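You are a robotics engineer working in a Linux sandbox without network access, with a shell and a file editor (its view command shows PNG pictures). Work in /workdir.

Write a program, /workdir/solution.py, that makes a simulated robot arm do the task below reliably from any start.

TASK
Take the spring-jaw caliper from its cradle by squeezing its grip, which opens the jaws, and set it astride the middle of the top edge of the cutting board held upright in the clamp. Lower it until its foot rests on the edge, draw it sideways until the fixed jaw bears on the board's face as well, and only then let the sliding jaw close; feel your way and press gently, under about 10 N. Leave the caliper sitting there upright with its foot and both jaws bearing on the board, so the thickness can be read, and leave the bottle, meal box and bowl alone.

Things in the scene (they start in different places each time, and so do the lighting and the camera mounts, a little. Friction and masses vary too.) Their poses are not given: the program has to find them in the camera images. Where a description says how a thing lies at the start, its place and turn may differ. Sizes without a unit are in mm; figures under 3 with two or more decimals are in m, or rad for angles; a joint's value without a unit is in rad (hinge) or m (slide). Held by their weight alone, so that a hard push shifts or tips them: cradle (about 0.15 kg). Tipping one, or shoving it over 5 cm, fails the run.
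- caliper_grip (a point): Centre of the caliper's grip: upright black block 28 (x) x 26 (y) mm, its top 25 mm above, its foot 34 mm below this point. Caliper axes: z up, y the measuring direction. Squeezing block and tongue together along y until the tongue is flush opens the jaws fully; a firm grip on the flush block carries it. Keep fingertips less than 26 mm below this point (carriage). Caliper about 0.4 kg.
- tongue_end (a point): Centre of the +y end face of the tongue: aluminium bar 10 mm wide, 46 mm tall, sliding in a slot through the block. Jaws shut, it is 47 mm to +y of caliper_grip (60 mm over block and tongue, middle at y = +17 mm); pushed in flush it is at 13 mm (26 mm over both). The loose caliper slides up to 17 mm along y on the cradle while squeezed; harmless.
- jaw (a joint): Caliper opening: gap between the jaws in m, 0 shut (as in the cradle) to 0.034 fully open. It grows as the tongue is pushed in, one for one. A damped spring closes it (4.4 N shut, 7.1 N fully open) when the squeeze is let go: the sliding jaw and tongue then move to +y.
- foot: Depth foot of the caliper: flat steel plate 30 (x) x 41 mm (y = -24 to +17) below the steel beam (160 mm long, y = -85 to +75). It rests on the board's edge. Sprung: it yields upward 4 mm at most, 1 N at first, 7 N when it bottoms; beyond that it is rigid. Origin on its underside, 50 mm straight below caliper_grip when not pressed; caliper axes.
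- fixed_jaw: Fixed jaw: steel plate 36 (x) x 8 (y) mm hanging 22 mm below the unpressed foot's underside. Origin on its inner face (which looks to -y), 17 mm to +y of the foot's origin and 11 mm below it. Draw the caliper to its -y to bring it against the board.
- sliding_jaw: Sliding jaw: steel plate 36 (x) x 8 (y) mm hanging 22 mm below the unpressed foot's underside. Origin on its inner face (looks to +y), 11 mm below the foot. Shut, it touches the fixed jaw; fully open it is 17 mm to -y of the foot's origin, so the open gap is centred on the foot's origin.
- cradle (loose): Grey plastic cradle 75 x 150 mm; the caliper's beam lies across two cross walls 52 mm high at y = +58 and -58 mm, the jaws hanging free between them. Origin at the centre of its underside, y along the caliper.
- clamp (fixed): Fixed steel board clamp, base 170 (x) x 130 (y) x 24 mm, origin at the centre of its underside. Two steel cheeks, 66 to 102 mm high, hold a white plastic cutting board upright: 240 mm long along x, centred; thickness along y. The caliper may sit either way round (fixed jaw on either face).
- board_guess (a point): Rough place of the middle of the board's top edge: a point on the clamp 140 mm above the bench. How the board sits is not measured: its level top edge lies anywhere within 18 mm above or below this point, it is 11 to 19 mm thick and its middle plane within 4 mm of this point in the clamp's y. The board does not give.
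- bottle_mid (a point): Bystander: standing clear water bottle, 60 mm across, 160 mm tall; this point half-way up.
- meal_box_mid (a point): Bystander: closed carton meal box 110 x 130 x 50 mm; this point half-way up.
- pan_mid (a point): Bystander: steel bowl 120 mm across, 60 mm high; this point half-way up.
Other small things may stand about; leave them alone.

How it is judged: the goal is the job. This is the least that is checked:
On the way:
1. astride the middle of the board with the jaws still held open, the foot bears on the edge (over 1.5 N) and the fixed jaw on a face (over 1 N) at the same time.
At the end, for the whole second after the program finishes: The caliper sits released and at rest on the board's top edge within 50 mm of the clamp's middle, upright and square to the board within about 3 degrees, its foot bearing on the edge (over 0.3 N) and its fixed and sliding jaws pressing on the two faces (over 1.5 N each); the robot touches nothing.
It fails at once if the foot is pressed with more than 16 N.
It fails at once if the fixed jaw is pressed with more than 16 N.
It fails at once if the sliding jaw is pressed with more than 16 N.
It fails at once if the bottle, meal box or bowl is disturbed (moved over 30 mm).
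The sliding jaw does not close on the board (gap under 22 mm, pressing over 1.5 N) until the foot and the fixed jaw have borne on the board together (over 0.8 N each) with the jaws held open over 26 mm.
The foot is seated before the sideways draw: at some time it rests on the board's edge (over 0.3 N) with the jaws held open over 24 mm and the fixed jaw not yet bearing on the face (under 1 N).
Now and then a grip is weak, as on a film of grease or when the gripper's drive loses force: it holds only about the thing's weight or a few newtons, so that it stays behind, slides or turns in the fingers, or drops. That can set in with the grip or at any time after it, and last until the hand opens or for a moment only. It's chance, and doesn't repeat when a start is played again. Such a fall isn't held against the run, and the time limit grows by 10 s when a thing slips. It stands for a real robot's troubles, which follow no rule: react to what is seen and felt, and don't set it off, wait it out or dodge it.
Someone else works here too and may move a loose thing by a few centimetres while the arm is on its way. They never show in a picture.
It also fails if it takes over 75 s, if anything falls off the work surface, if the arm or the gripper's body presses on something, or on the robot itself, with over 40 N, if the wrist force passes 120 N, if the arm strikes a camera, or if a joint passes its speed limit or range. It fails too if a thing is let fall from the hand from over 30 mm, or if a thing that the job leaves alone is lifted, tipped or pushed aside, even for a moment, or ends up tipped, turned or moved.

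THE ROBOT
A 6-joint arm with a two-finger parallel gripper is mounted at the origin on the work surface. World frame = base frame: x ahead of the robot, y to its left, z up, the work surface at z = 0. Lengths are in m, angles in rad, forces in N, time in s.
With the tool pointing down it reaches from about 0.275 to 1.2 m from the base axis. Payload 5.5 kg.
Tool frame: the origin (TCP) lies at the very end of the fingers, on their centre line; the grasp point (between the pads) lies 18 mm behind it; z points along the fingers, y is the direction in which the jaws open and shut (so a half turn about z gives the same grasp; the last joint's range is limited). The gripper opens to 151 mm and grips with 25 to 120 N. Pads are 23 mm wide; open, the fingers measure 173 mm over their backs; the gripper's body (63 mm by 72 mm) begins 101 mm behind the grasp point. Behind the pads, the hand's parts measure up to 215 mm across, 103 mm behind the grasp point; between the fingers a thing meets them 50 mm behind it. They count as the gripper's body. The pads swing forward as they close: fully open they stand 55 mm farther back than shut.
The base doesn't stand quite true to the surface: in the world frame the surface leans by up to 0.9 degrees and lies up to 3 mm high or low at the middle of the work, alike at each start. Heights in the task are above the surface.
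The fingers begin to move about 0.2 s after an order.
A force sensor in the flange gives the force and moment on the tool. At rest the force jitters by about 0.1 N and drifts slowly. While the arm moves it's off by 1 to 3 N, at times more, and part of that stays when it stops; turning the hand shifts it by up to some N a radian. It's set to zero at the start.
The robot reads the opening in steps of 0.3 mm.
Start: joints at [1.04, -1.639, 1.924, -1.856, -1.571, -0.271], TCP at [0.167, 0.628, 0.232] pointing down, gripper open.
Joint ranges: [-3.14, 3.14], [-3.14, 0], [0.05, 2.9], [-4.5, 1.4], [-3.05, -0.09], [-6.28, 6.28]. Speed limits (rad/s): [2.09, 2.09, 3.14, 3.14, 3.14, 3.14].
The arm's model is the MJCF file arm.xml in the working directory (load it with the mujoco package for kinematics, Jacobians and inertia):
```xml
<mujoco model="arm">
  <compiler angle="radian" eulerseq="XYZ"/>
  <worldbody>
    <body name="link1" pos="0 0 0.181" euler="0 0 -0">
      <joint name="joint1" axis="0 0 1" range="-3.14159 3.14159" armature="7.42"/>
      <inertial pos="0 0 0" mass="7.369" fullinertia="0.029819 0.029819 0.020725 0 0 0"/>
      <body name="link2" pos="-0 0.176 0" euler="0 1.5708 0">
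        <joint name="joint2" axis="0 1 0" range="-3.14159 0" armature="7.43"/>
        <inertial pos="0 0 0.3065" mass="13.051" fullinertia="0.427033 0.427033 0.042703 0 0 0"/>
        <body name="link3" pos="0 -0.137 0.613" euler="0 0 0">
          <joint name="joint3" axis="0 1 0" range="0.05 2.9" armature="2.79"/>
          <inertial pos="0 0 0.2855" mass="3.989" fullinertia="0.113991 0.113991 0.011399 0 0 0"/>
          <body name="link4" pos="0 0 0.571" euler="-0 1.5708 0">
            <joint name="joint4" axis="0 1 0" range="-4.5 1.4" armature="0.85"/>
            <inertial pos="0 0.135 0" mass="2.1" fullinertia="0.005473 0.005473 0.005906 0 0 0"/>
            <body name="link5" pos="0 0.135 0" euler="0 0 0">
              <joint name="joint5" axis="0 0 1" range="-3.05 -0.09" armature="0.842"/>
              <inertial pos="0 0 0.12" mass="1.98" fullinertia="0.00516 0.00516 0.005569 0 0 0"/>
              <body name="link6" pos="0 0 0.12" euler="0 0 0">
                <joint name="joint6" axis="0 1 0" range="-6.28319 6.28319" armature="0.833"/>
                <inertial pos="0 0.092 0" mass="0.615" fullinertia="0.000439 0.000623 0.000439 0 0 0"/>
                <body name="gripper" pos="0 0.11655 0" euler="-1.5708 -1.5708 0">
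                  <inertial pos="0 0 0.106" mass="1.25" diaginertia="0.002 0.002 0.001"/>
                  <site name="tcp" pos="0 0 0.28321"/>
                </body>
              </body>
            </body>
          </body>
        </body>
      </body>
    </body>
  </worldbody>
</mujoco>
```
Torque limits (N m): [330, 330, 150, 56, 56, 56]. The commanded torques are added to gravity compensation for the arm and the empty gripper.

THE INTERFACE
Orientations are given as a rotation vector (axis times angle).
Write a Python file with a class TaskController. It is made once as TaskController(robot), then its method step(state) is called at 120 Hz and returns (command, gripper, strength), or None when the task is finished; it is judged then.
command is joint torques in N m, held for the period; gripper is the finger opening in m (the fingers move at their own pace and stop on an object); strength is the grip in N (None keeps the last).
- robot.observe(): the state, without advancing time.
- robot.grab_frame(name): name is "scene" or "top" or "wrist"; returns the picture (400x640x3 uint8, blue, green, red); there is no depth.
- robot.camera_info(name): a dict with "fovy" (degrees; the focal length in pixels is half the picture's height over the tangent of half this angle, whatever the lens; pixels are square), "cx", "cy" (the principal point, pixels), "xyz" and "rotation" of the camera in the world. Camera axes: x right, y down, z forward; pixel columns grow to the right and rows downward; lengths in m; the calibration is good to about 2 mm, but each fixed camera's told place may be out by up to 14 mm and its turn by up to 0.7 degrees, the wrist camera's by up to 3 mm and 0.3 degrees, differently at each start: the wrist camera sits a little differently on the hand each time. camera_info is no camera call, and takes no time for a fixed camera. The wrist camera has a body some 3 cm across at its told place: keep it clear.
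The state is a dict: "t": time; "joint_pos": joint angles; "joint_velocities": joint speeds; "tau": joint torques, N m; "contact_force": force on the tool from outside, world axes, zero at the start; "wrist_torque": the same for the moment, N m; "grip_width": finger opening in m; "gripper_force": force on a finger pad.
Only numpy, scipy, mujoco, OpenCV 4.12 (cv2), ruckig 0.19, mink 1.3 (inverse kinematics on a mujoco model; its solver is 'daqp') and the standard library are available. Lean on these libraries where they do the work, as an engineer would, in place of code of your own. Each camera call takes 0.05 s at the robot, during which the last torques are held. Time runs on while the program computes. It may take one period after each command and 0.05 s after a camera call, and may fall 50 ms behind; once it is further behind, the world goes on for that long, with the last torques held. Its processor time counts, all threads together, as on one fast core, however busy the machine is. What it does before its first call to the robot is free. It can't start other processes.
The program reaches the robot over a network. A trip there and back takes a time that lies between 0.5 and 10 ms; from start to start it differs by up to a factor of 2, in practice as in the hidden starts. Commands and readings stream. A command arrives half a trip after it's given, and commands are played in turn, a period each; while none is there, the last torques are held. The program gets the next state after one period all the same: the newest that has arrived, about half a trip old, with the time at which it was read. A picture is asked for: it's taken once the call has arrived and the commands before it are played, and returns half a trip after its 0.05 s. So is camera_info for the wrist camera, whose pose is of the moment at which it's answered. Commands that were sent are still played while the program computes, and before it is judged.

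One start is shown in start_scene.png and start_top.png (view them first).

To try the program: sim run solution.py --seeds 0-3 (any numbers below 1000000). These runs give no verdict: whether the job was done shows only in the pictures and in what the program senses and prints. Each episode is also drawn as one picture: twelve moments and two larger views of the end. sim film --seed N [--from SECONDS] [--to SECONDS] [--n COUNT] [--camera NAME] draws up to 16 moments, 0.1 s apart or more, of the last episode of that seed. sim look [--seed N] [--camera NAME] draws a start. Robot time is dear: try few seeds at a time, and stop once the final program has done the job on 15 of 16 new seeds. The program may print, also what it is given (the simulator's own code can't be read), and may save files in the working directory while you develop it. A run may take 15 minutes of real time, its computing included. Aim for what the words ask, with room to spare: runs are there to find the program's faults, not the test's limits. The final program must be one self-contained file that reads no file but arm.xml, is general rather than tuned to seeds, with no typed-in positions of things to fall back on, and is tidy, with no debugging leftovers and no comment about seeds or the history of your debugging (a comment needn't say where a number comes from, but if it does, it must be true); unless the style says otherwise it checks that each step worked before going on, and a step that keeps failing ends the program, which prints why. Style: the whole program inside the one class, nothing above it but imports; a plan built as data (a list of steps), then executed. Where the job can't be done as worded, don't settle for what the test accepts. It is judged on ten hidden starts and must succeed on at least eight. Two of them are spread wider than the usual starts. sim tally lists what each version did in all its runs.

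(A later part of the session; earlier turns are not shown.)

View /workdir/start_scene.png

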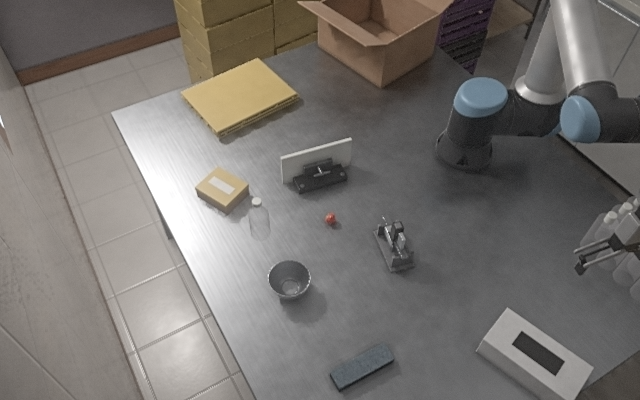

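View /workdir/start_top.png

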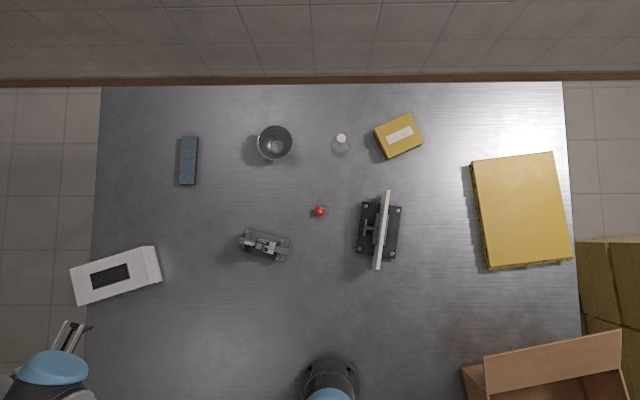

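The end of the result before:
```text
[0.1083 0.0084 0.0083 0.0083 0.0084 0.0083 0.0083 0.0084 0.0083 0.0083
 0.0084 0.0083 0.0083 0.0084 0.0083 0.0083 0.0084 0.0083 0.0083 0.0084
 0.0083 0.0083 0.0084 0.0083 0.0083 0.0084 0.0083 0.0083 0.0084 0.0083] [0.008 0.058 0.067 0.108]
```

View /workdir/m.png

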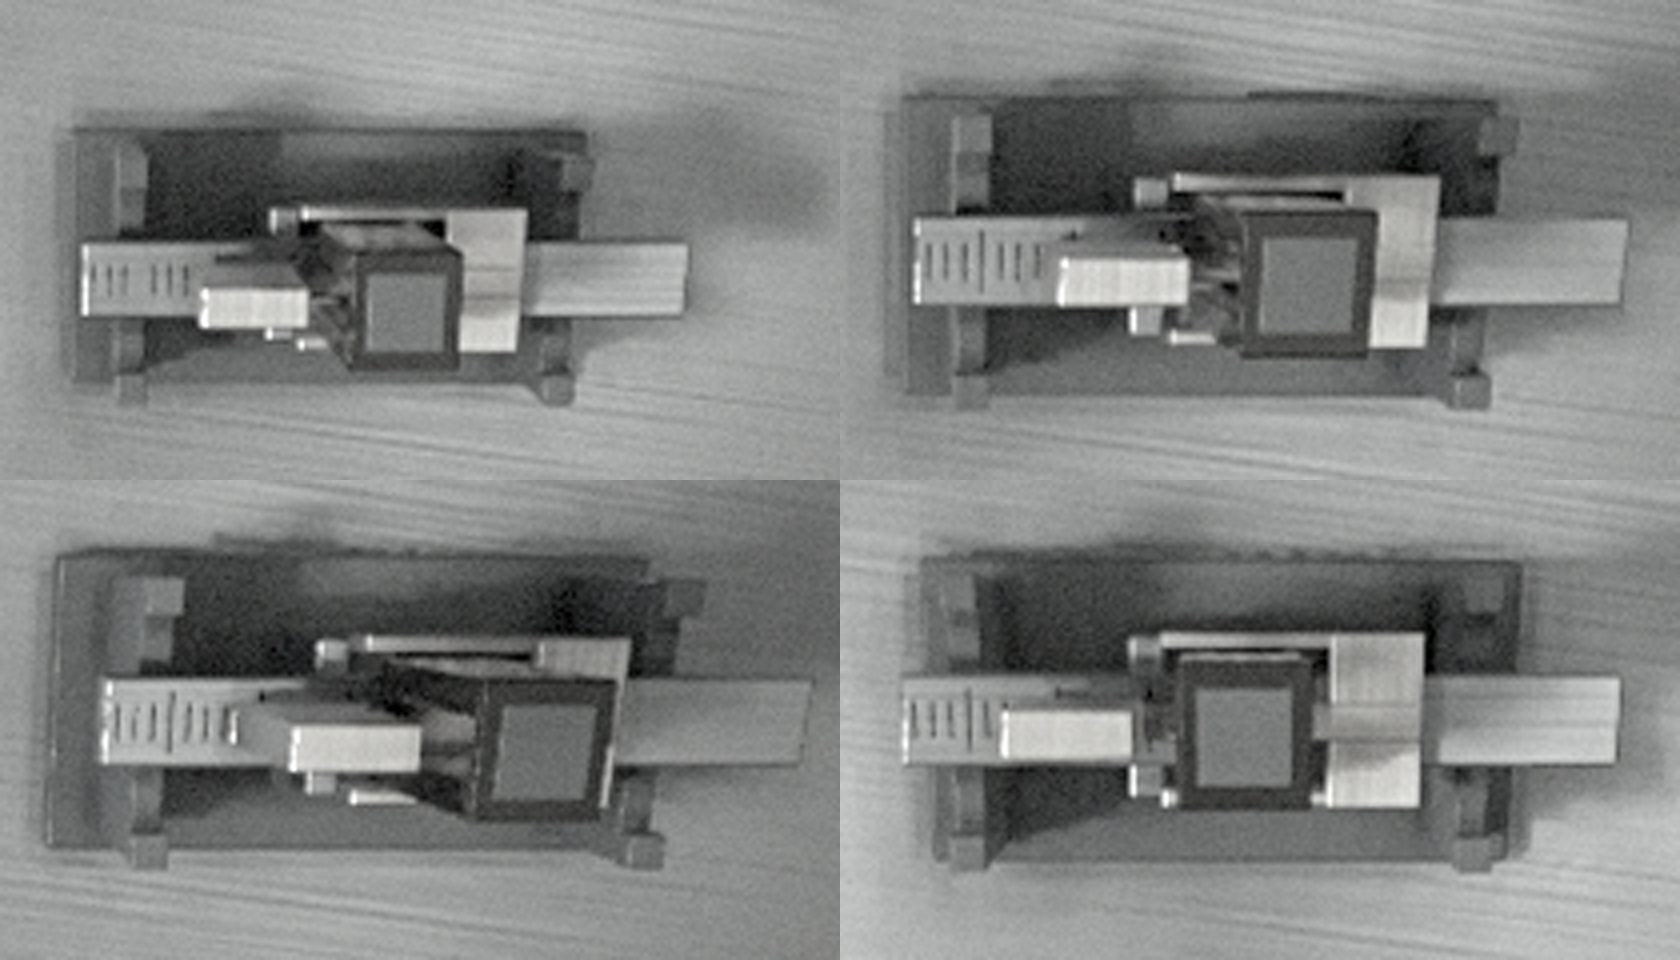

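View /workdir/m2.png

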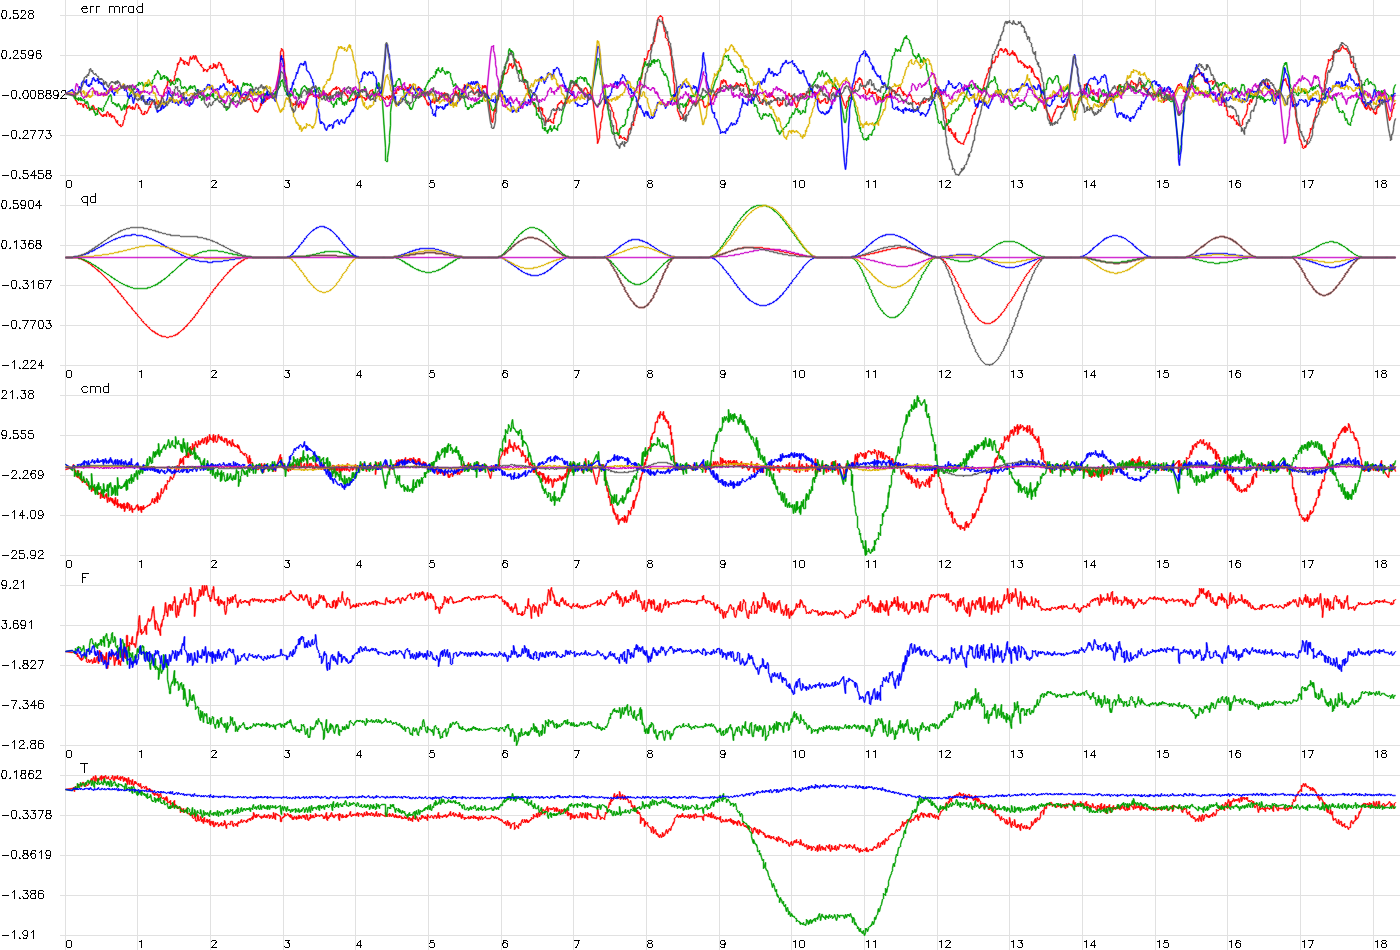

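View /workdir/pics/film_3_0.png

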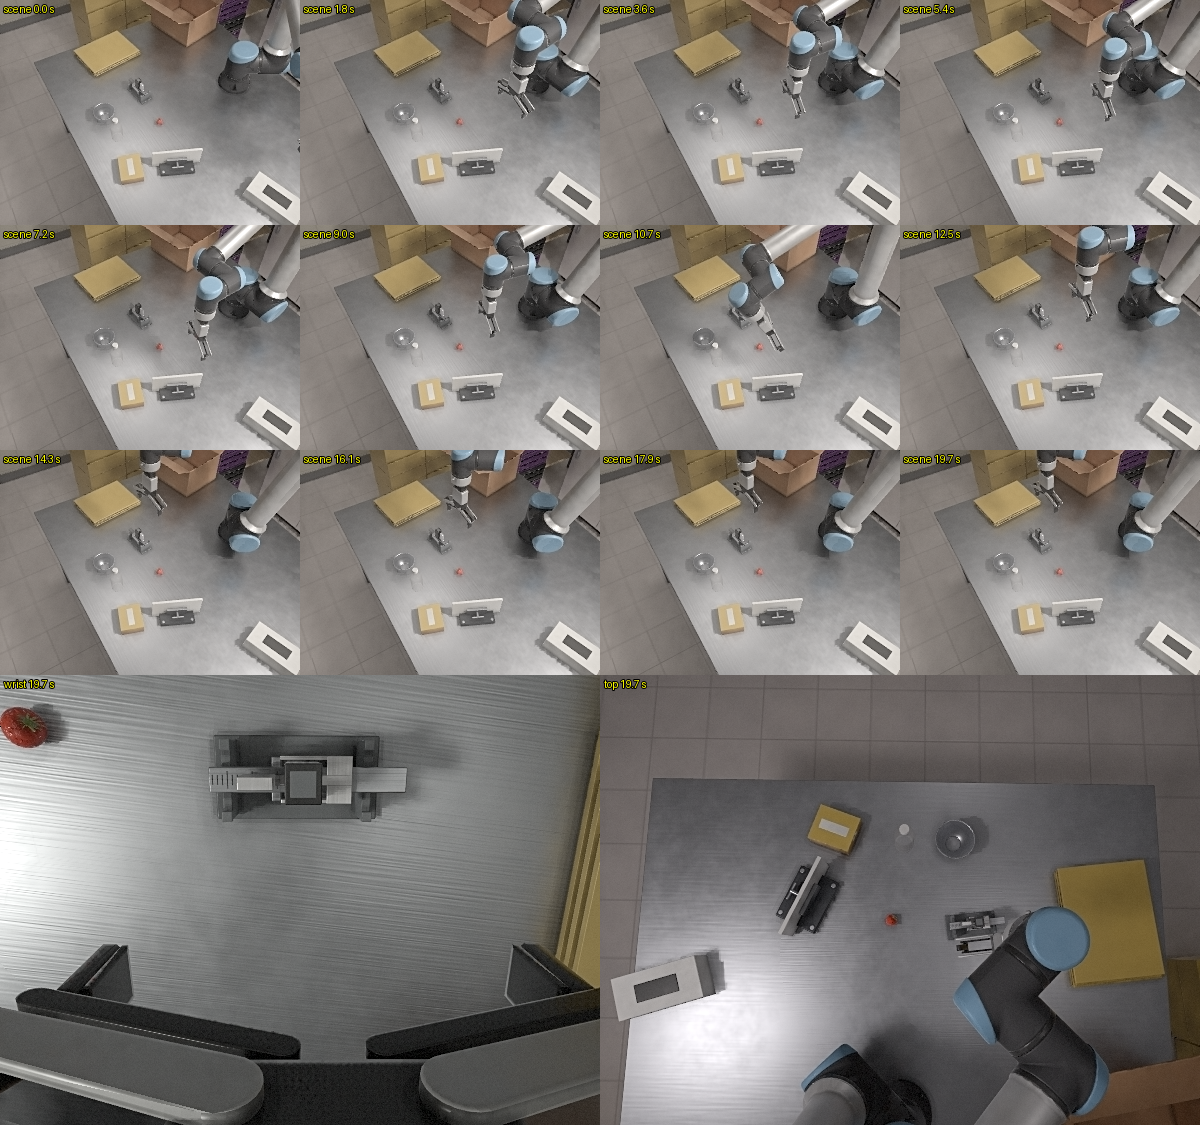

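```bash
cd /workdir; cat > cal.py <<'E'
import pickle,cv2,numpy as np
from scipy.optimize import least_squares
np.set_printoptions(precision=4,suppress=True,linewidth=150)
log,pics=pickle.load(open('/workdir/d/e1.pkl','rb'))
W=pics[2:]
def cam(i): return cv2.Rodrigues(i['rotation'])[0],i['xyz'],200/np.tan(np.radians(i['fovy']/2)),np.array([i['cx'],i['cy']])
sift=cv2.SIFT_create(4000,contrastThreshold=.01)
mask=np.zeros((400,640),np.uint8); mask[:240]=1; mask[:280,170:500]=1
cl=cv2.createCLAHE(3,(8,5))
K=[sift.detectAndCompute(cl.apply(cv2.cvtColor(p[1],6)),mask) for p in W]
def gnd(uv,i,k=0,pl=(0,0,0),dc=np.zeros(6)):
    R,c,f,pp=cam(i); x=(uv-pp)/f; xd=x.copy()
    for _ in range(8): x=xd/(1+k*(x**2).sum(1,keepdims=True))
    c=c+R@dc[:3]; R=R@cv2.Rodrigues(dc[3:])[0]
    d=np.c_[x,np.ones(len(x))]@R.T; n=np.array([-pl[1],-pl[2],1]); t=(pl[0]-n@(c-[.5,0,0]))/(d@n)
    return c+d*t[:,None]
M=[]
for a in range(10):
  for b in range(a+1,10):
    m=cv2.BFMatcher().knnMatch(K[a][1],K[b][1],k=2); m=[x for x,y in m if x.distance<.8*y.distance]
    if len(m)<5: continue
    A=np.array([K[a][0][x.queryIdx].pt for x in m]);B=np.array([K[b][0][x.trainIdx].pt for x in m])
    ok=np.linalg.norm(gnd(A,W[a][2])-gnd(B,W[b][2]),axis=1)<.012
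    if ok.sum()>3: M.append((a,b,A[ok],B[ok])); print(a,b,ok.sum(),end=' | ')
def res(x): return np.concatenate([(gnd(A,W[a][2],x[0],x[1:4],x[4:])-gnd(B,W[b][2],x[0],x[1:4],x[4:]))[:,:2].ravel()*1e3 for a,b,A,B in M]+[x[4:7]/.002,x[7:]/.003])
r=least_squares(res,np.zeros(10),loss='cauchy',f_scale=.4,x_scale=.01); print('\n',r.x,np.median(abs(r.fun)),np.median(abs(res(r.x*0))))
off=[(290,60,0,0),(295,40,840,0),(365,55,0,480),(220,35,840,480)]
P={'block':[[(356,252),(462,253),(457,371),(350,369)],[(1247,211),(1378,211),(1368,358),(1240,357)],[(485,680),(617,680),(601,822),(474,821)],[(1181,662),(1313,662),(1311,809),(1181,809)]],
'inner':[[(371,274),(443,274),(441,352),(367,351)],[(1264,238),(1357,238),(1351,333),(1259,332)],[(502,706),(597,706),(587,800),(495,799)],[(1198,689),(1291,689),(1290,786),(1198,785)]],
'tongue':[[(203,288),(308,289),(307,328),(200,327)],[(1062,257),(1188,258),(1187,305),(1058,304)],[(293,726),(420,727),(418,772),(289,771)],[(1003,711),(1131,711),(1131,758),(1003,757)]],
'beam':[[(83,243),(688,244),(685,315),(82,315)],[(915,218),(1627,220),(1621,305),(914,303)],[(104,679),(811,681),(801,765),(102,763)],[(903,678),(1619,678),(1616,764),(903,763)]],
'car':[[(446,210),(527,210),(520,351)],[(1348,177),(1439,177),(1427,348)],[(541,640),(630,638),(609,807)],[(1332,634),(1424,633),(1420,806)]]}
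out={}
for n,V in P.items():
    o=[]
    for j in range(len(V[0])):
        A=np.zeros((3,3));b=np.zeros(3)
        for v in range(4):
            x0,y0,X,Y=off[v]; uv=np.array([[x0+(V[v][j][0]-X+.5)/4-.5,y0+(V[v][j][1]-Y+.5)/4-.5]])
            i=W[6+v][2]; c=i['xyz']+cam(i)[0]@r.x[4:7]; d=gnd(uv,i,r.x[0],dc=r.x[4:])[0]-c; d/=np.linalg.norm(d); Q=np.eye(3)-np.outer(d,d); A+=Q;b+=Q@c
        o.append(np.linalg.solve(A,b))
    out[n]=np.array(o)
c=out['inner'].mean(0); b=out['beam']; ey=(b[0]+b[3]-b[1]-b[2]); ey[2]=0; ey/=np.linalg.norm(ey); ex=np.cross(ey,[0,0,1]); print(c,ey)
for n,o in out.items(): print(n,'\n',(np.c_[(o-c)@ex,(o-c)@ey,o[:,2]]*1e3).round(1))
E
python cal.py
```

```text
0 1 27 | 0 2 9 | 0 3 35 | 0 4 20 | 1 2 27 | 1 3 22 | 1 4 53 | 2 3 8 | 2 4 24 | 4 8 7 | 6 7 94 | 6 8 30 | 6 9 30 | 7 8 76 | 7 9 64 | 8 9 10 | 
 [-0.007   0.0058  0.0385 -0.0069 -0.0037 -0.     -0.      0.0004  0.0036  0.0034] 1.0389736378236676 1.0863630787420198
[ 0.5445 -0.2148  0.1179] [-0.1273  0.9919  0.    ]
block 
 [[ 13.5  11.7 114.4]
 [ 13.6 -12.7 116.1]
 [-13.5 -12.8 117.7]
 [-13.3  12.  117.4]]
inner 
 [[  8.7   8.5 116. ]
 [  8.9  -8.5 118.1]
 [ -8.8  -8.6 119.4]
 [ -8.8   8.7 118.2]]
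tongue 
 [[  4.4  46.3 108.7]
 [  4.3  21.7 109.7]
 [ -4.4  21.8 111.4]
 [ -4.4  46.7 109.6]]
beam 
 [[  9.   75.   56.4]
 [  9.1 -83.2  59.8]
 [ -9.3 -83.8  60.9]
 [ -9.2  75.3  60.9]]
car 
 [[ 18.2 -19.2  64.2]
 [ 18.4 -39.5  63.2]
 [-18.5 -40.   63.6]]
```

```bash
cd /workdir; cat > dist.py <<'E'
import pickle,cv2,numpy as np
from scipy.ndimage import map_coordinates,gaussian_filter
from scipy.optimize import minimize_scalar
log,pics=pickle.load(open('/workdir/d/e1.pkl','rb'))
def edge(im,a,b,r=4):
    g=gaussian_filter(im.astype(float).mean(2),.8); a,b=np.array(a,float),np.array(b,float); t=(b-a)/np.linalg.norm(b-a); n=np.array([-t[1],t[0]])
    P=a+np.linspace(0,1,100)[:,None]*(b-a); s=np.arange(-r,r,.05); Q=P[:,None]+s[None,:,None]*n
    G=np.gradient(map_coordinates(g,[Q[...,1],Q[...,0]],order=3),axis=1); G*=np.sign(G.mean(0)[abs(G.mean(0)).argmax()])
    return P+s[G.argmax(1)][:,None]*n
def test(k,a,b,r=4):
    i=pics[k][2]; P=edge(pics[k][1],a,b,r); f=200/np.tan(np.radians(i['fovy']/2)); xd=(P-[i['cx'],i['cy']])/f
    def c(k1):
        x=xd.copy()
        for _ in range(10): x=xd/(1+k1*(x**2).sum(1,keepdims=True))
        x=x-x.mean(0); u,s,v=np.linalg.svd(x); return np.mean(abs(x@v[1]))/s[0]*np.linalg.norm(xd-xd.mean(0))*f
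    o=minimize_scalar(c,bounds=(-.3,.3)); print(k,a,b,round(o.x,3),round(o.fun,3),round(c(0),3))
test(3,(13,5),(17,200)); test(3,(33,5),(34,200)); test(5,(146,5),(136,200)); test(5,(167,5),(153,200)); test(2,(117,3),(110,185))
test(7,(3,55),(72,222)); test(8,(618,10),(572,260),5)
test(0,(120,83),(575,91),6)
cv2.imwrite('m.png',np.hstack([pics[0][1],pics[1][1]]))
E
python dist.py
```

View /workdir/m.png

```text
3 (13, 5) (17, 200) -0.034 0.555 0.621
3 (33, 5) (34, 200) 0.046 0.622 0.624
5 (146, 5) (136, 200) -0.105 0.457 0.577
5 (167, 5) (153, 200) 0.066 0.408 0.428
2 (117, 3) (110, 185) -0.101 0.774 0.961
7 (3, 55) (72, 222) 0.3 1.24 1.658
8 (618, 10) (572, 260) -0.003 0.101 0.102
0 (120, 83) (575, 91) -0.073 0.944 1.322
```

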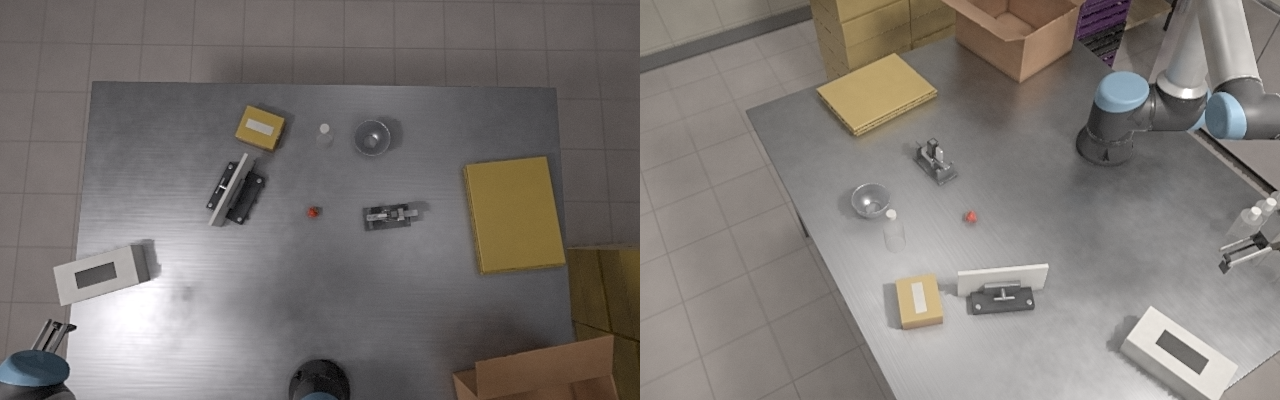

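```bash
cd /workdir; sed -i 's/^off=/r.x[:]=0\noff=/' cal.py; python cal.py | tail -26
for s in 7 8 9 10 11 12 13 14 15 16 17 18 19 20 21 22 23 24 25 26 27 28 29 30; do sim look --seed $s --camera top; done | tail -1
python -c "
import cv2,numpy as np
I=[cv2.imread(f'pics/look_{i}.png')[90:330,130:490] for i in range(8,32)]
cv2.imwrite('m.png',np.vstack([np.hstack(I[i:i+4]) for i in range(0,24,4)]))"
```

View /workdir/m.png

```text
 [-0.007   0.0058  0.0385 -0.0069 -0.0037 -0.     -0.      0.0004  0.0036  0.0034] 1.0389736378236676 1.0863630787420198
[ 0.5447 -0.217   0.1169] [-0.1279  0.9918  0.    ]
block 
 [[ 13.5  11.8 113.5]
 [ 13.6 -12.8 114.8]
 [-13.5 -12.8 116.5]
 [-13.3  12.1 116.6]]
inner 
 [[  8.7   8.5 115. ]
 [  8.9  -8.5 116.9]
 [ -8.8  -8.6 118.2]
 [ -8.8   8.7 117.3]]
tongue 
 [[  4.3  46.4 108.2]
 [  4.3  21.8 108.9]
 [ -4.4  21.9 110.7]
 [ -4.4  46.8 109.2]]
beam 
 [[  8.9  75.4  56.1]
 [  9.1 -83.4  57.2]
 [ -9.4 -83.9  58.3]
 [ -9.3  75.6  60.7]]
car 
 [[ 18.2 -19.   62.8]
 [ 18.4 -39.4  61.4]
 [-18.5 -40.   62. ]]
picture: /workdir/pics/look_31.png
```

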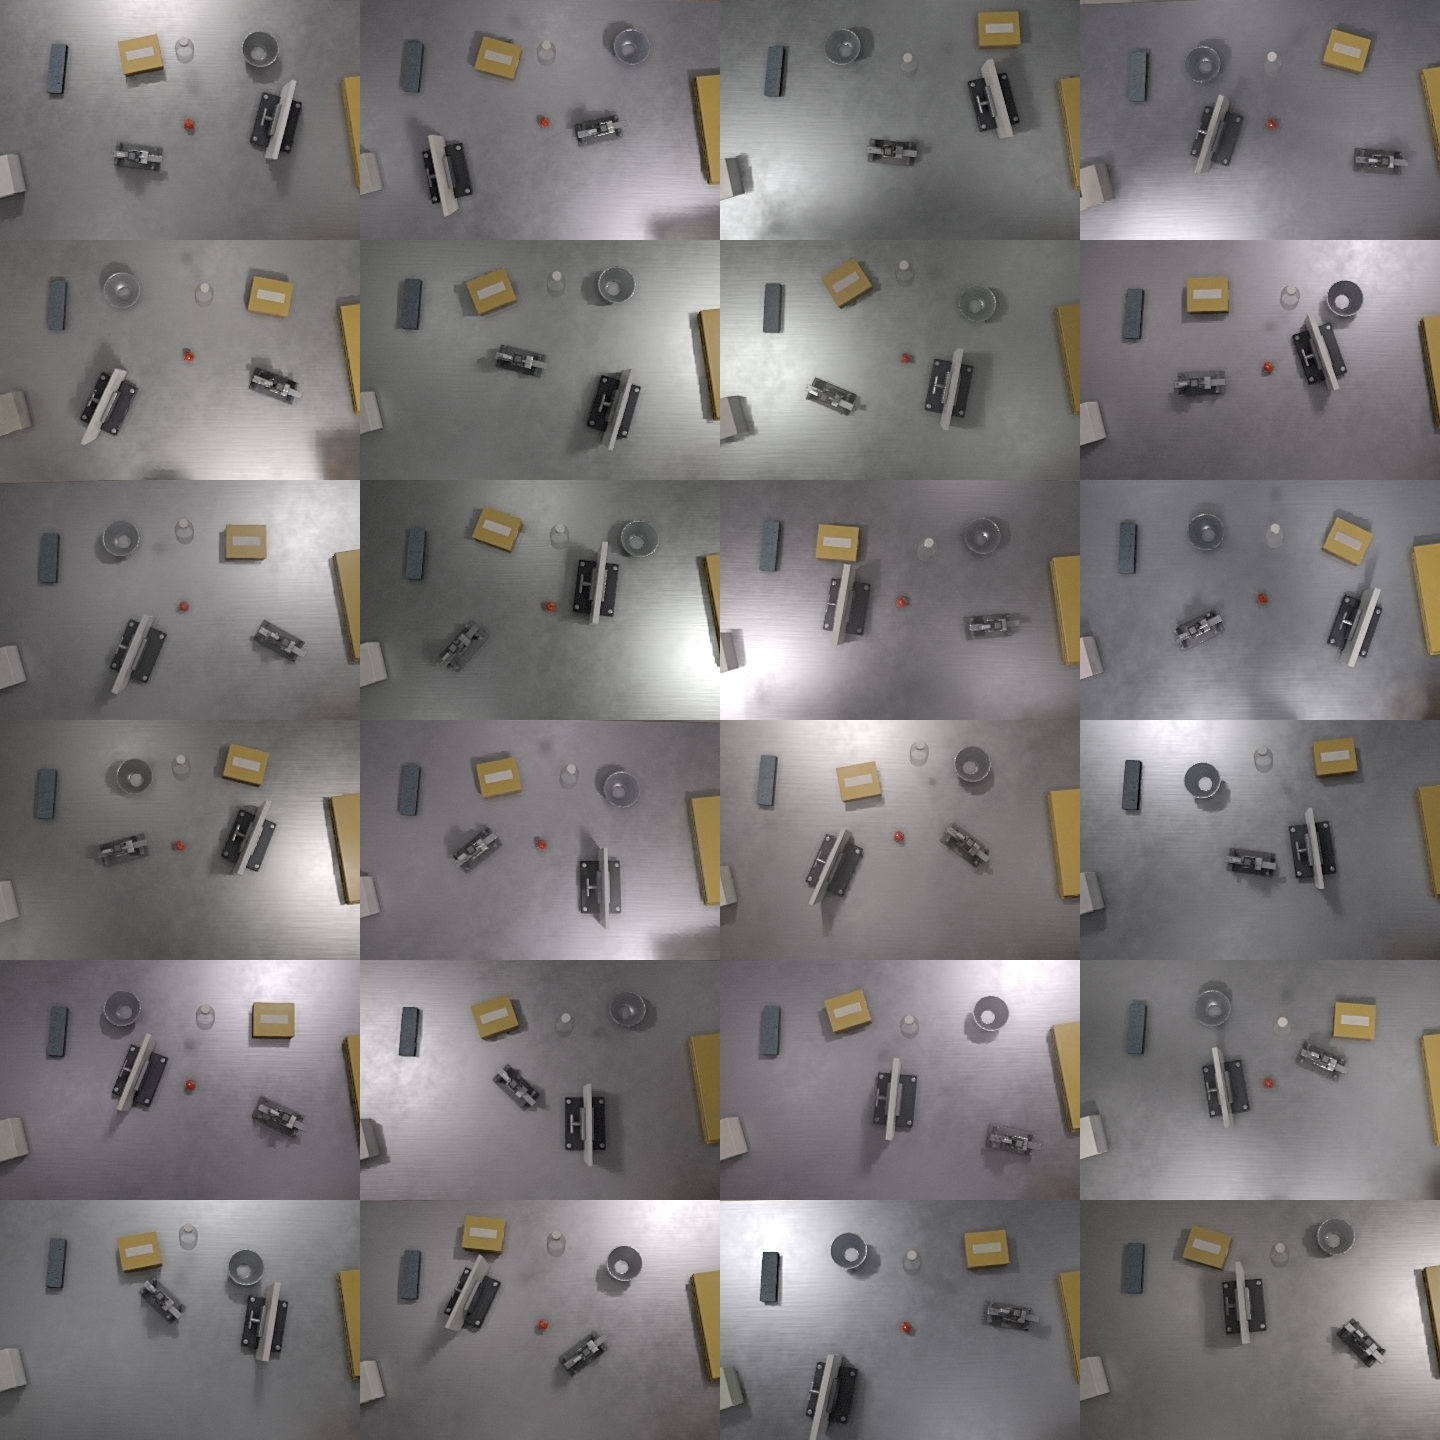

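```bash
cd /workdir; cat > vis.py <<'E'
import cv2, numpy as np
from scipy.optimize import least_squares
from scipy.spatial.transform import Rotation
class V:
    @staticmethod
    def turn(yaw, pitch=0.0):
        cy, sy, cp, sp = np.cos(yaw), np.sin(yaw), np.cos(pitch), np.sin(pitch)
        return np.array([[cy * cp, -sy, cy * sp], [sy * cp, cy, sy * sp], [-sp, 0.0, cp]])
    @staticmethod
    def outline(faces):
        rows = []
        for z, x0, x1, y0, y1, shade, sides, count in faces:
            u = (np.arange(count) + 0.5) / count * 0.9 + 0.05
            xs, ys = x0 + u * (x1 - x0), y0 + u * (y1 - y0)
            for side, x, y, nx, ny in (("x", x0, ys, -1, 0), ("X", x1, ys, 1, 0), ("y", xs, y0, 0, -1), ("Y", xs, y1, 0, 1)):
                if side in sides:
                    rows.append(np.column_stack(np.broadcast_arrays(x, y, z, nx * shade, ny * shade, 0)))
        rows = np.vstack(rows).astype(float)
        return rows[:, :3] / 1000, rows[:, 3:]
    @staticmethod
    def project(view, points):
        p = (points - view["xyz"]) @ view["R"]
        return p[..., :2] / p[..., 2:] * view["f"] + view["centre"]
    def search(self, view, model, centre, reach, cell, yaws):
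        points, normals = model
        half = np.ceil(np.array(reach) / cell).astype(int)
        pad = int(np.hypot(points[:, 0], points[:, 1]).max() / cell) + 2
        nx, ny = 2 * half + 1
        corner = centre[:2] - (half + pad) * cell
        K = np.array([[view["f"], 0, view["centre"][0]], [0, view["f"], view["centre"][1]], [0, 0, 1]])
        slopes = {}
        for z in np.unique(points[:, 2]):
            origin = np.r_[corner, centre[2] + z] - view["xyz"]
            H = K @ view["R"].T @ np.column_stack([(cell, 0, 0), (0, cell, 0), origin])
            flat = cv2.warpPerspective(view["log"], H, (nx + 2 * pad, ny + 2 * pad), flags=cv2.INTER_LINEAR | cv2.WARP_INVERSE_MAP, borderMode=cv2.BORDER_REPLICATE)
            gx, gy = (cv2.Sobel(cv2.GaussianBlur(flat, (0, 0), 0.7), cv2.CV_32F, *d, scale=1 / 8) for d in ((1, 0), (0, 1)))
            size = cv2.magnitude(gx, gy) + 0.04
            slopes[z] = gx / size, gy / size
            yield
        best, best_yaw = np.full((ny, nx), -1, np.float32), np.zeros((ny, nx), np.float32)
        for yaw in yaws:
            R = self.turn(yaw)
            cells = np.rint((points @ R.T)[:, :2] / cell).astype(int) + pad
            score = np.zeros((ny, nx), np.float32)
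            for (i, j), z, n in zip(cells, points[:, 2], normals @ R.T):
                for g, w in zip(slopes[z], n):
                    cv2.scaleAdd(g[j:j + ny, i:i + nx], -w / len(points), score, score)
            best_yaw[score > best] = yaw
            np.maximum(best, score, out=best)
            yield
        found = []
        for _ in range(3):
            j, i = np.unravel_index(best.argmax(), best.shape)
            found.append((float(best[j, i]), np.r_[centre[:2] + (np.array([i, j]) - half) * cell, centre[2], best_yaw[j, i]]))
            cv2.circle(best, (int(i), int(j)), int(0.08 / cell), -1, -1)
        return found
def mkview(im,i):
    g=cv2.cvtColor(im,6).astype(np.float32)
    return dict(im=im,grey=g,log=np.log(g+10),xyz=np.array(i['xyz']),R=cv2.Rodrigues(np.array(i['rotation']))[0],f=200/np.tan(np.radians(i['fovy']/2)),centre=np.array([i['cx'],i['cy']]))
def drain(g):
    try:
        while 1: next(g)
    except StopIteration as e: return e.value
E
cat > t1.py <<'E'
from vis import *
import time
v=V()
CAL=[(60,-9,9,-85,-42,1,'xX',5),(60,-9,9,48,75,1,'xX',3),(112,-4.5,4.5,22,47,1,'xX',3),(112,-4.5,4.5,22,47,1,'y',1),(60,-18,18,-40,-19,1,'xX',2),(119,-14,14,-13,13,-1,'y',3),(6,-37.5,37.5,-75,75,-1,'xX',8),(6,-37.5,37.5,-75,75,-1,'yY',4)]
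CL=[(24,-85,85,-65,65,-1,'yY',10),(24,-85,85,-65,-30,-1,'xX',3),(24,-85,85,30,65,-1,'xX',3),(140,-110,110,-8,8,1,'yY',12)]
info={'fovy': 55.51, 'cx': 320.26, 'cy': 193.3, 'xyz': [0.466,0,1.24], 'rotation': [-2.168,2.147,-0.13]}
out=[]
for k in list(range(1,7))+list(range(8,32)):
    im=cv2.imread(f'pics/look_{k}.png'); w=mkview(im,info); s=''
    for F,ya in ((CAL,np.arange(-np.pi,np.pi,np.pi/30)),(CL,np.arange(-np.pi/2,np.pi/2,np.pi/36))):
        m=v.outline(F); t=time.process_time()
        f=drain(v.search(w,m,np.array([.55,0,0]),(.3,.48),.003,ya))
        s+=' %s %s %.2fs'%(f[0][1].round(2),[round(a[0],2) for a in f],time.process_time()-t)
        p=f[0][1]
        for u in v.project(w,m[0]@v.turn(p[3]).T+p[:3]): im[int(u[1]+.5),int(u[0]+.5)]=(0,255,0)
    print(k,s); out.append(im[110:310,160:470])
cv2.imwrite('m.png',np.vstack([np.hstack(out[i:i+5]) for i in range(0,30,5)]))
E
python t1.py
```

View /workdir/m.png

```text
1  [ 0.53  0.34  0.   -0.31] [0.6, 0.44, 0.32] 0.08s [ 0.49 -0.19  0.    0.44] [0.64, 0.33, 0.32] 0.05s
2  [ 0.56 -0.23  0.   -0.42] [0.54, 0.45, 0.34] 0.07s [ 0.52  0.24  0.   -0.35] [0.76, 0.39, 0.37] 0.05s
3  [ 0.52  0.12  0.   -0.21] [0.62, 0.41, 0.3] 0.07s [ 0.54 -0.26  0.    0.09] [0.75, 0.4, 0.39] 0.05s
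4  [ 0.61 -0.19  0.    0.  ] [0.62, 0.44, 0.31] 0.07s [ 0.52  0.13  0.   -0.35] [0.73, 0.39, 0.38] 0.05s
5  [ 0.5   0.29  0.   -0.42] [0.69, 0.44, 0.33] 0.07s [ 0.55 -0.25  0.   -0.17] [0.7, 0.35, 0.34] 0.05s
6  [ 0.55 -0.06  0.   -0.21] [0.57, 0.44, 0.3] 0.07s [ 0.59  0.16  0.   -0.09] [0.71, 0.4, 0.37] 0.05s
8  [ 0.45  0.17  0.   -0.1 ] [0.59, 0.47, 0.36] 0.07s [ 0.56 -0.27  0.   -0.26] [0.76, 0.4, 0.34] 0.05s
9  [ 0.53 -0.15  0.    0.21] [0.66, 0.34, 0.28] 0.07s [0.39 0.32 0.   0.26] [0.59, 0.32, 0.31] 0.04s
10  [ 0.46  0.06  0.   -0.1 ] [0.62, 0.4, 0.31] 0.07s [ 0.62 -0.26  0.    0.26] [0.62, 0.33, 0.32] 0.05s
11  [ 0.44 -0.34  0.   -0.1 ] [0.67, 0.47, 0.35] 0.07s [ 0.51  0.18  0.   -0.26] [0.67, 0.38, 0.36] 0.05s
12  [ 0.48 -0.26  0.   -0.31] [0.68, 0.37, 0.3] 0.07s [ 0.42  0.26  0.   -0.44] [0.68, 0.35, 0.32] 0.05s
13  [ 0.56  0.1   0.   -0.21] [0.71, 0.44, 0.35] 0.07s [ 0.42 -0.2   0.   -0.26] [0.72, 0.41, 0.34] 0.05s
14  [ 0.44  0.26  0.   -0.42] [0.68, 0.41, 0.28] 0.07s [ 0.48 -0.12  0.   -0.17] [0.76, 0.36, 0.36] 0.04s
15  [0.49 0.22 0.   0.1 ] [0.6, 0.44, 0.33] 0.07s [ 0.58 -0.15  0.    0.35] [0.76, 0.46, 0.32] 0.04s
16  [ 0.44 -0.28  0.   -0.52] [0.7, 0.42, 0.29] 0.07s [ 0.4   0.17  0.   -0.35] [0.65, 0.38, 0.35] 0.04s
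17  [0.41 0.29 0.   0.84] [0.5, 0.45, 0.37] 0.07s [ 0.6  -0.14  0.   -0.09] [0.78, 0.44, 0.43] 0.04s
18  [ 0.48 -0.26  0.    0.1 ] [0.62, 0.39, 0.33] 0.07s [ 0.54  0.21  0.   -0.09] [0.68, 0.41, 0.39] 0.05s
19  [0.46 0.23 0.   0.52] [0.42, 0.42, 0.33] 0.07s [ 0.48 -0.27  0.   -0.35] [0.78, 0.39, 0.38] 0.05s
20  [0.53 0.22 0.   0.31] [0.66, 0.44, 0.35] 0.07s [ 0.56 -0.18  0.   -0.35] [0.77, 0.41, 0.37] 0.04s
21  [0.53 0.24 0.   0.63] [0.56, 0.4, 0.31] 0.07s [ 0.42 -0.16  0.   -0.  ] [0.72, 0.47, 0.31] 0.05s
22  [ 0.55 -0.17  0.   -0.63] [0.64, 0.34, 0.3] 0.07s [ 0.48  0.24  0.   -0.35] [0.68, 0.44, 0.38] 0.05s
23  [ 0.49  0.06  0.   -0.1 ] [0.66, 0.51, 0.35] 0.07s [ 0.53 -0.13  0.    0.17] [0.73, 0.47, 0.39] 0.05s
24  [ 0.45 -0.28  0.   -0.42] [0.7, 0.45, 0.35] 0.07s [ 0.57  0.17  0.   -0.35] [0.79, 0.4, 0.37] 0.05s
25  [ 0.54  0.11  0.   -0.73] [0.66, 0.53, 0.3] 0.07s [ 0.43 -0.11  0.   -0.  ] [0.81, 0.4, 0.4] 0.05s
26  [ 0.38 -0.32  0.   -0.21] [0.49, 0.43, 0.28] 0.07s [ 0.5   0.05  0.   -0.09] [0.74, 0.42, 0.39] 0.05s
27  [ 0.62 -0.16  0.   -0.42] [0.61, 0.47, 0.34] 0.07s [0.54 0.15 0.   0.17] [0.8, 0.42, 0.4] 0.05s
28  [ 0.62  0.09  0.   -0.73] [0.64, 0.45, 0.39] 0.07s [ 0.55 -0.23  0.   -0.17] [0.79, 0.42, 0.41] 0.05s
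29  [ 0.46 -0.1   0.    0.63] [0.71, 0.31, 0.29] 0.07s [ 0.63  0.26  0.   -0.44] [0.7, 0.38, 0.37] 0.04s
30  [ 0.58 -0.31  0.   -0.21] [0.61, 0.42, 0.4] 0.07s [ 0.33  0.25  0.   -0.17] [0.69, 0.4, 0.38] 0.05s
31  [ 0.5  -0.29  0.   -0.73] [0.72, 0.44, 0.34] 0.07s [0.61 0.09 0.   0.09] [0.76, 0.4, 0.39] 0.05s
```

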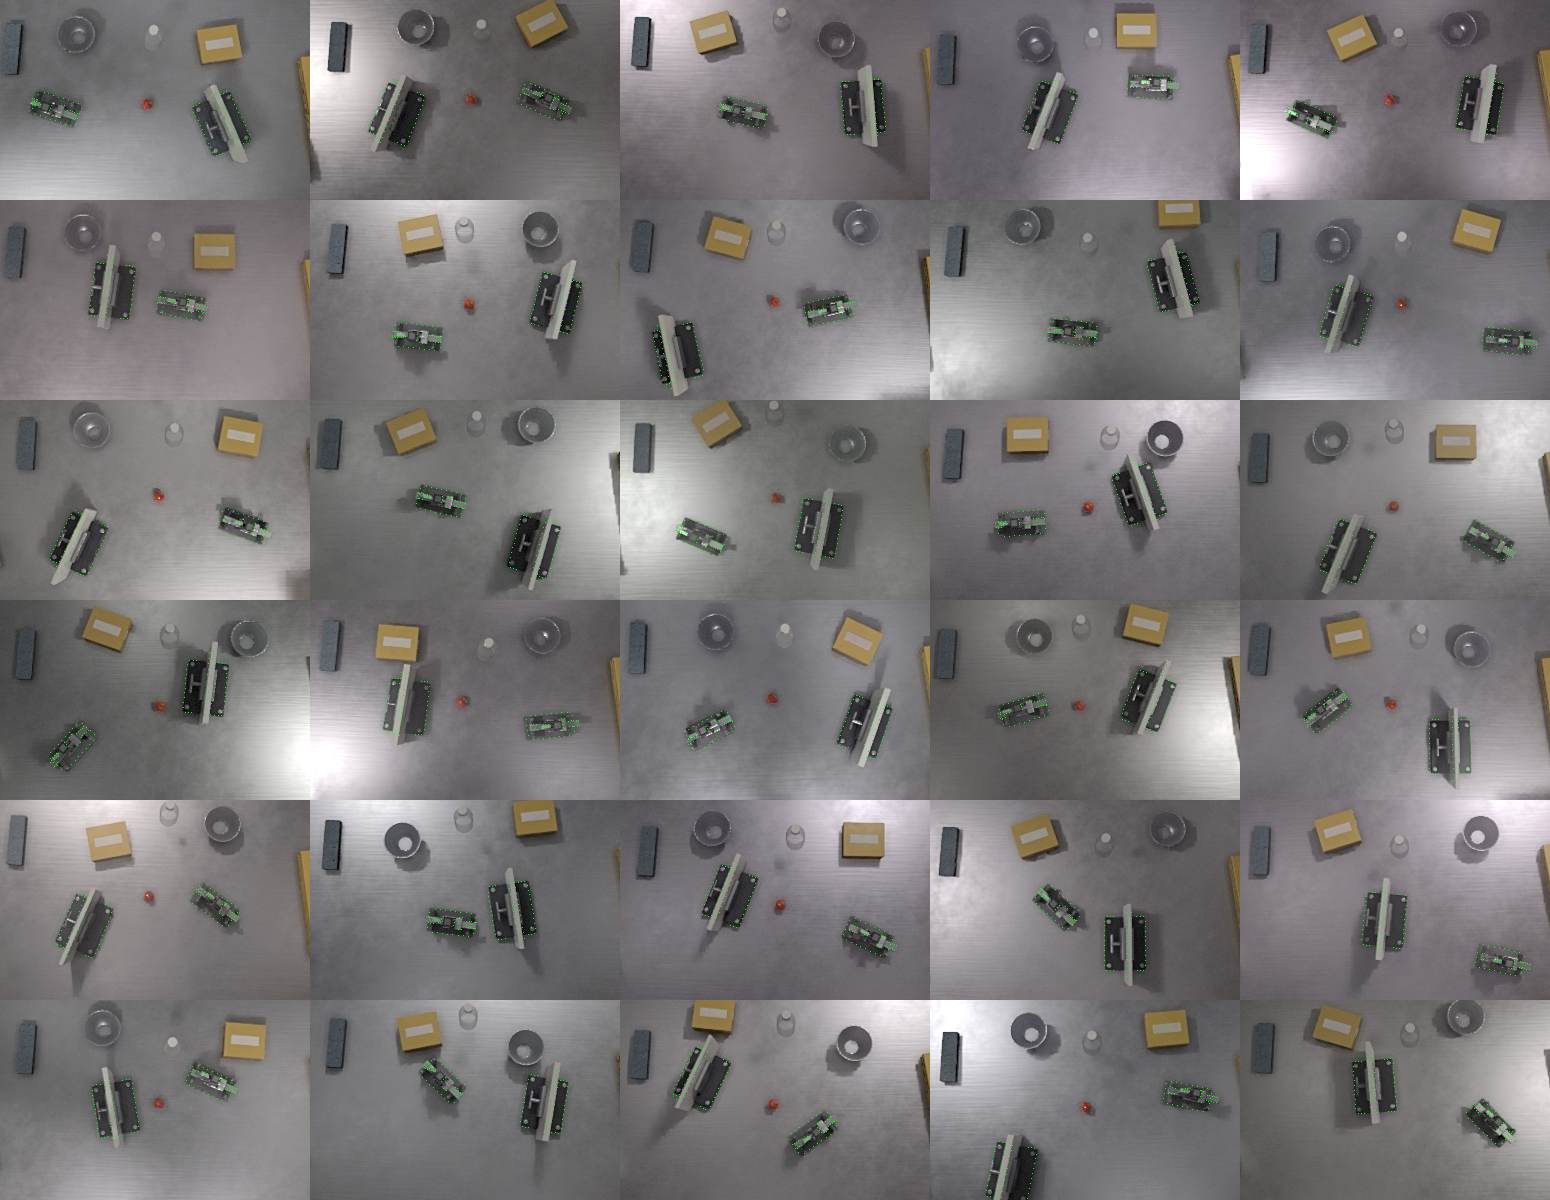

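```bash
cd /workdir; python - <<'E'
import pickle,numpy as np,mujoco
from scipy.ndimage import gaussian_filter1d as gf
np.set_printoptions(precision=3,suppress=True,linewidth=150)
log,pics=pickle.load(open('/workdir/d/e1.pkl','rb'))
A=lambda k:np.array([l[k] for l in log])
m=mujoco.MjModel.from_xml_path('arm.xml'); d=mujoco.MjData(m)
ff=[]
for l in log:
    d.qpos[:]=l['qr'];d.qvel[:]=l['qdr'];d.qacc[:]=l['qddr'];mujoco.mj_inverse(m,d);ff.append(d.qfrc_inverse-l['g'])
ff=np.array(ff); r=gf(A('cmd')-ff,6,axis=0); qd=A('qdr')
for j in range(6):
    X=np.c_[np.tanh(qd[:,j]/.01),qd[:,j],ff[:,j],np.ones(len(r))]; c=np.linalg.lstsq(X[20:],r[20:,j],rcond=None)[0]; print(j,c,np.std(r[20:,j]-X[20:]@c))
rest=np.abs(qd).max(1)<1e-4
print('pos noise',np.std(np.diff(A('joint_pos'),2,axis=0)[rest[1:-1]],axis=0)*1e6/2.45,'vel',np.std(np.diff(A('joint_velocities'),axis=0)[rest[1:]],axis=0)*1e3/1.41)
F=A('contact_force'); sp=np.abs(qd).max(1); n=F-gf(F,15,axis=0)
for lo,hi in((0,1e-4),(1e-4,.01),(.01,.03),(.03,.1),(.1,.3),(.3,2)):
    k=(sp>=lo)&(sp<hi); print(lo,hi,k.sum(),n[k].std(0))
E
python -c "
import mink,inspect,ruckig
print(inspect.signature(mink.solve_ik)); print(inspect.signature(mink.FrameTask.__init__)); print([x for x in dir(ruckig) if x[0]!='_'])"
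```

```text
0 [ 0.07   4.604  0.    -0.049] 0.14530681070628912
1 [ 0.065  4.197  0.001 -0.012] 0.20308986671722212
2 [ 0.022  1.618 -0.003  0.003] 0.11012884865249241
3 [ 0.001  0.576 -0.008  0.   ] 0.012951605459530799
4 [ 0.004  0.507 -0.036 -0.001] 0.010111531869236929
5 [ 0.008  0.512 -0.008 -0.003] 0.01402616771806884
pos noise [13.038 16.249 19.619 13.246 12.967 14.438] vel [1.886 2.04  2.244 1.835 1.685 1.651]
0 0.0001 493 [0.226 0.237 0.261]
0.0001 0.01 116 [0.327 0.355 0.308]
0.01 0.03 103 [0.328 0.392 0.319]
0.03 0.1 229 [0.372 0.431 0.433]
0.1 0.3 515 [0.553 0.513 0.541]
0.3 2 668 [0.683 0.698 0.676]
(configuration: mink.configuration.Configuration, tasks: Sequence[mink.tasks.task.BaseTask], dt: float, solver: str, damping: float = 1e-12, safety_break: bool = False, limits: Optional[Sequence[mink.limits.limit.Limit]] = None, constraints: Optional[Sequence[mink.tasks.task.Task]] = None, **kwargs) -> numpy.ndarray
(self, frame_name: 'str | int', frame_type: 'str', position_cost: 'npt.ArrayLike', orientation_cost: 'npt.ArrayLike', gain: 'float' = 1.0, lm_damping: 'float' = 0.0)
['Bound', 'BrakeProfile', 'Continuous', 'ControlInterface', 'Discrete', 'DurationDiscretization', 'Error', 'ErrorExecutionTimeCalculation', 'ErrorInvalidInput', 'ErrorPositionalLimits', 'ErrorSynchronizationCalculation', 'Finished', 'InputParameter', 'No', 'OutputParameter', 'Phase', 'Position', 'Profile', 'Result', 'Ruckig', 'RuckigError', 'Synchronization', 'Time', 'TimeIfNecessary', 'Trajectory', 'Velocity', 'Working']
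```

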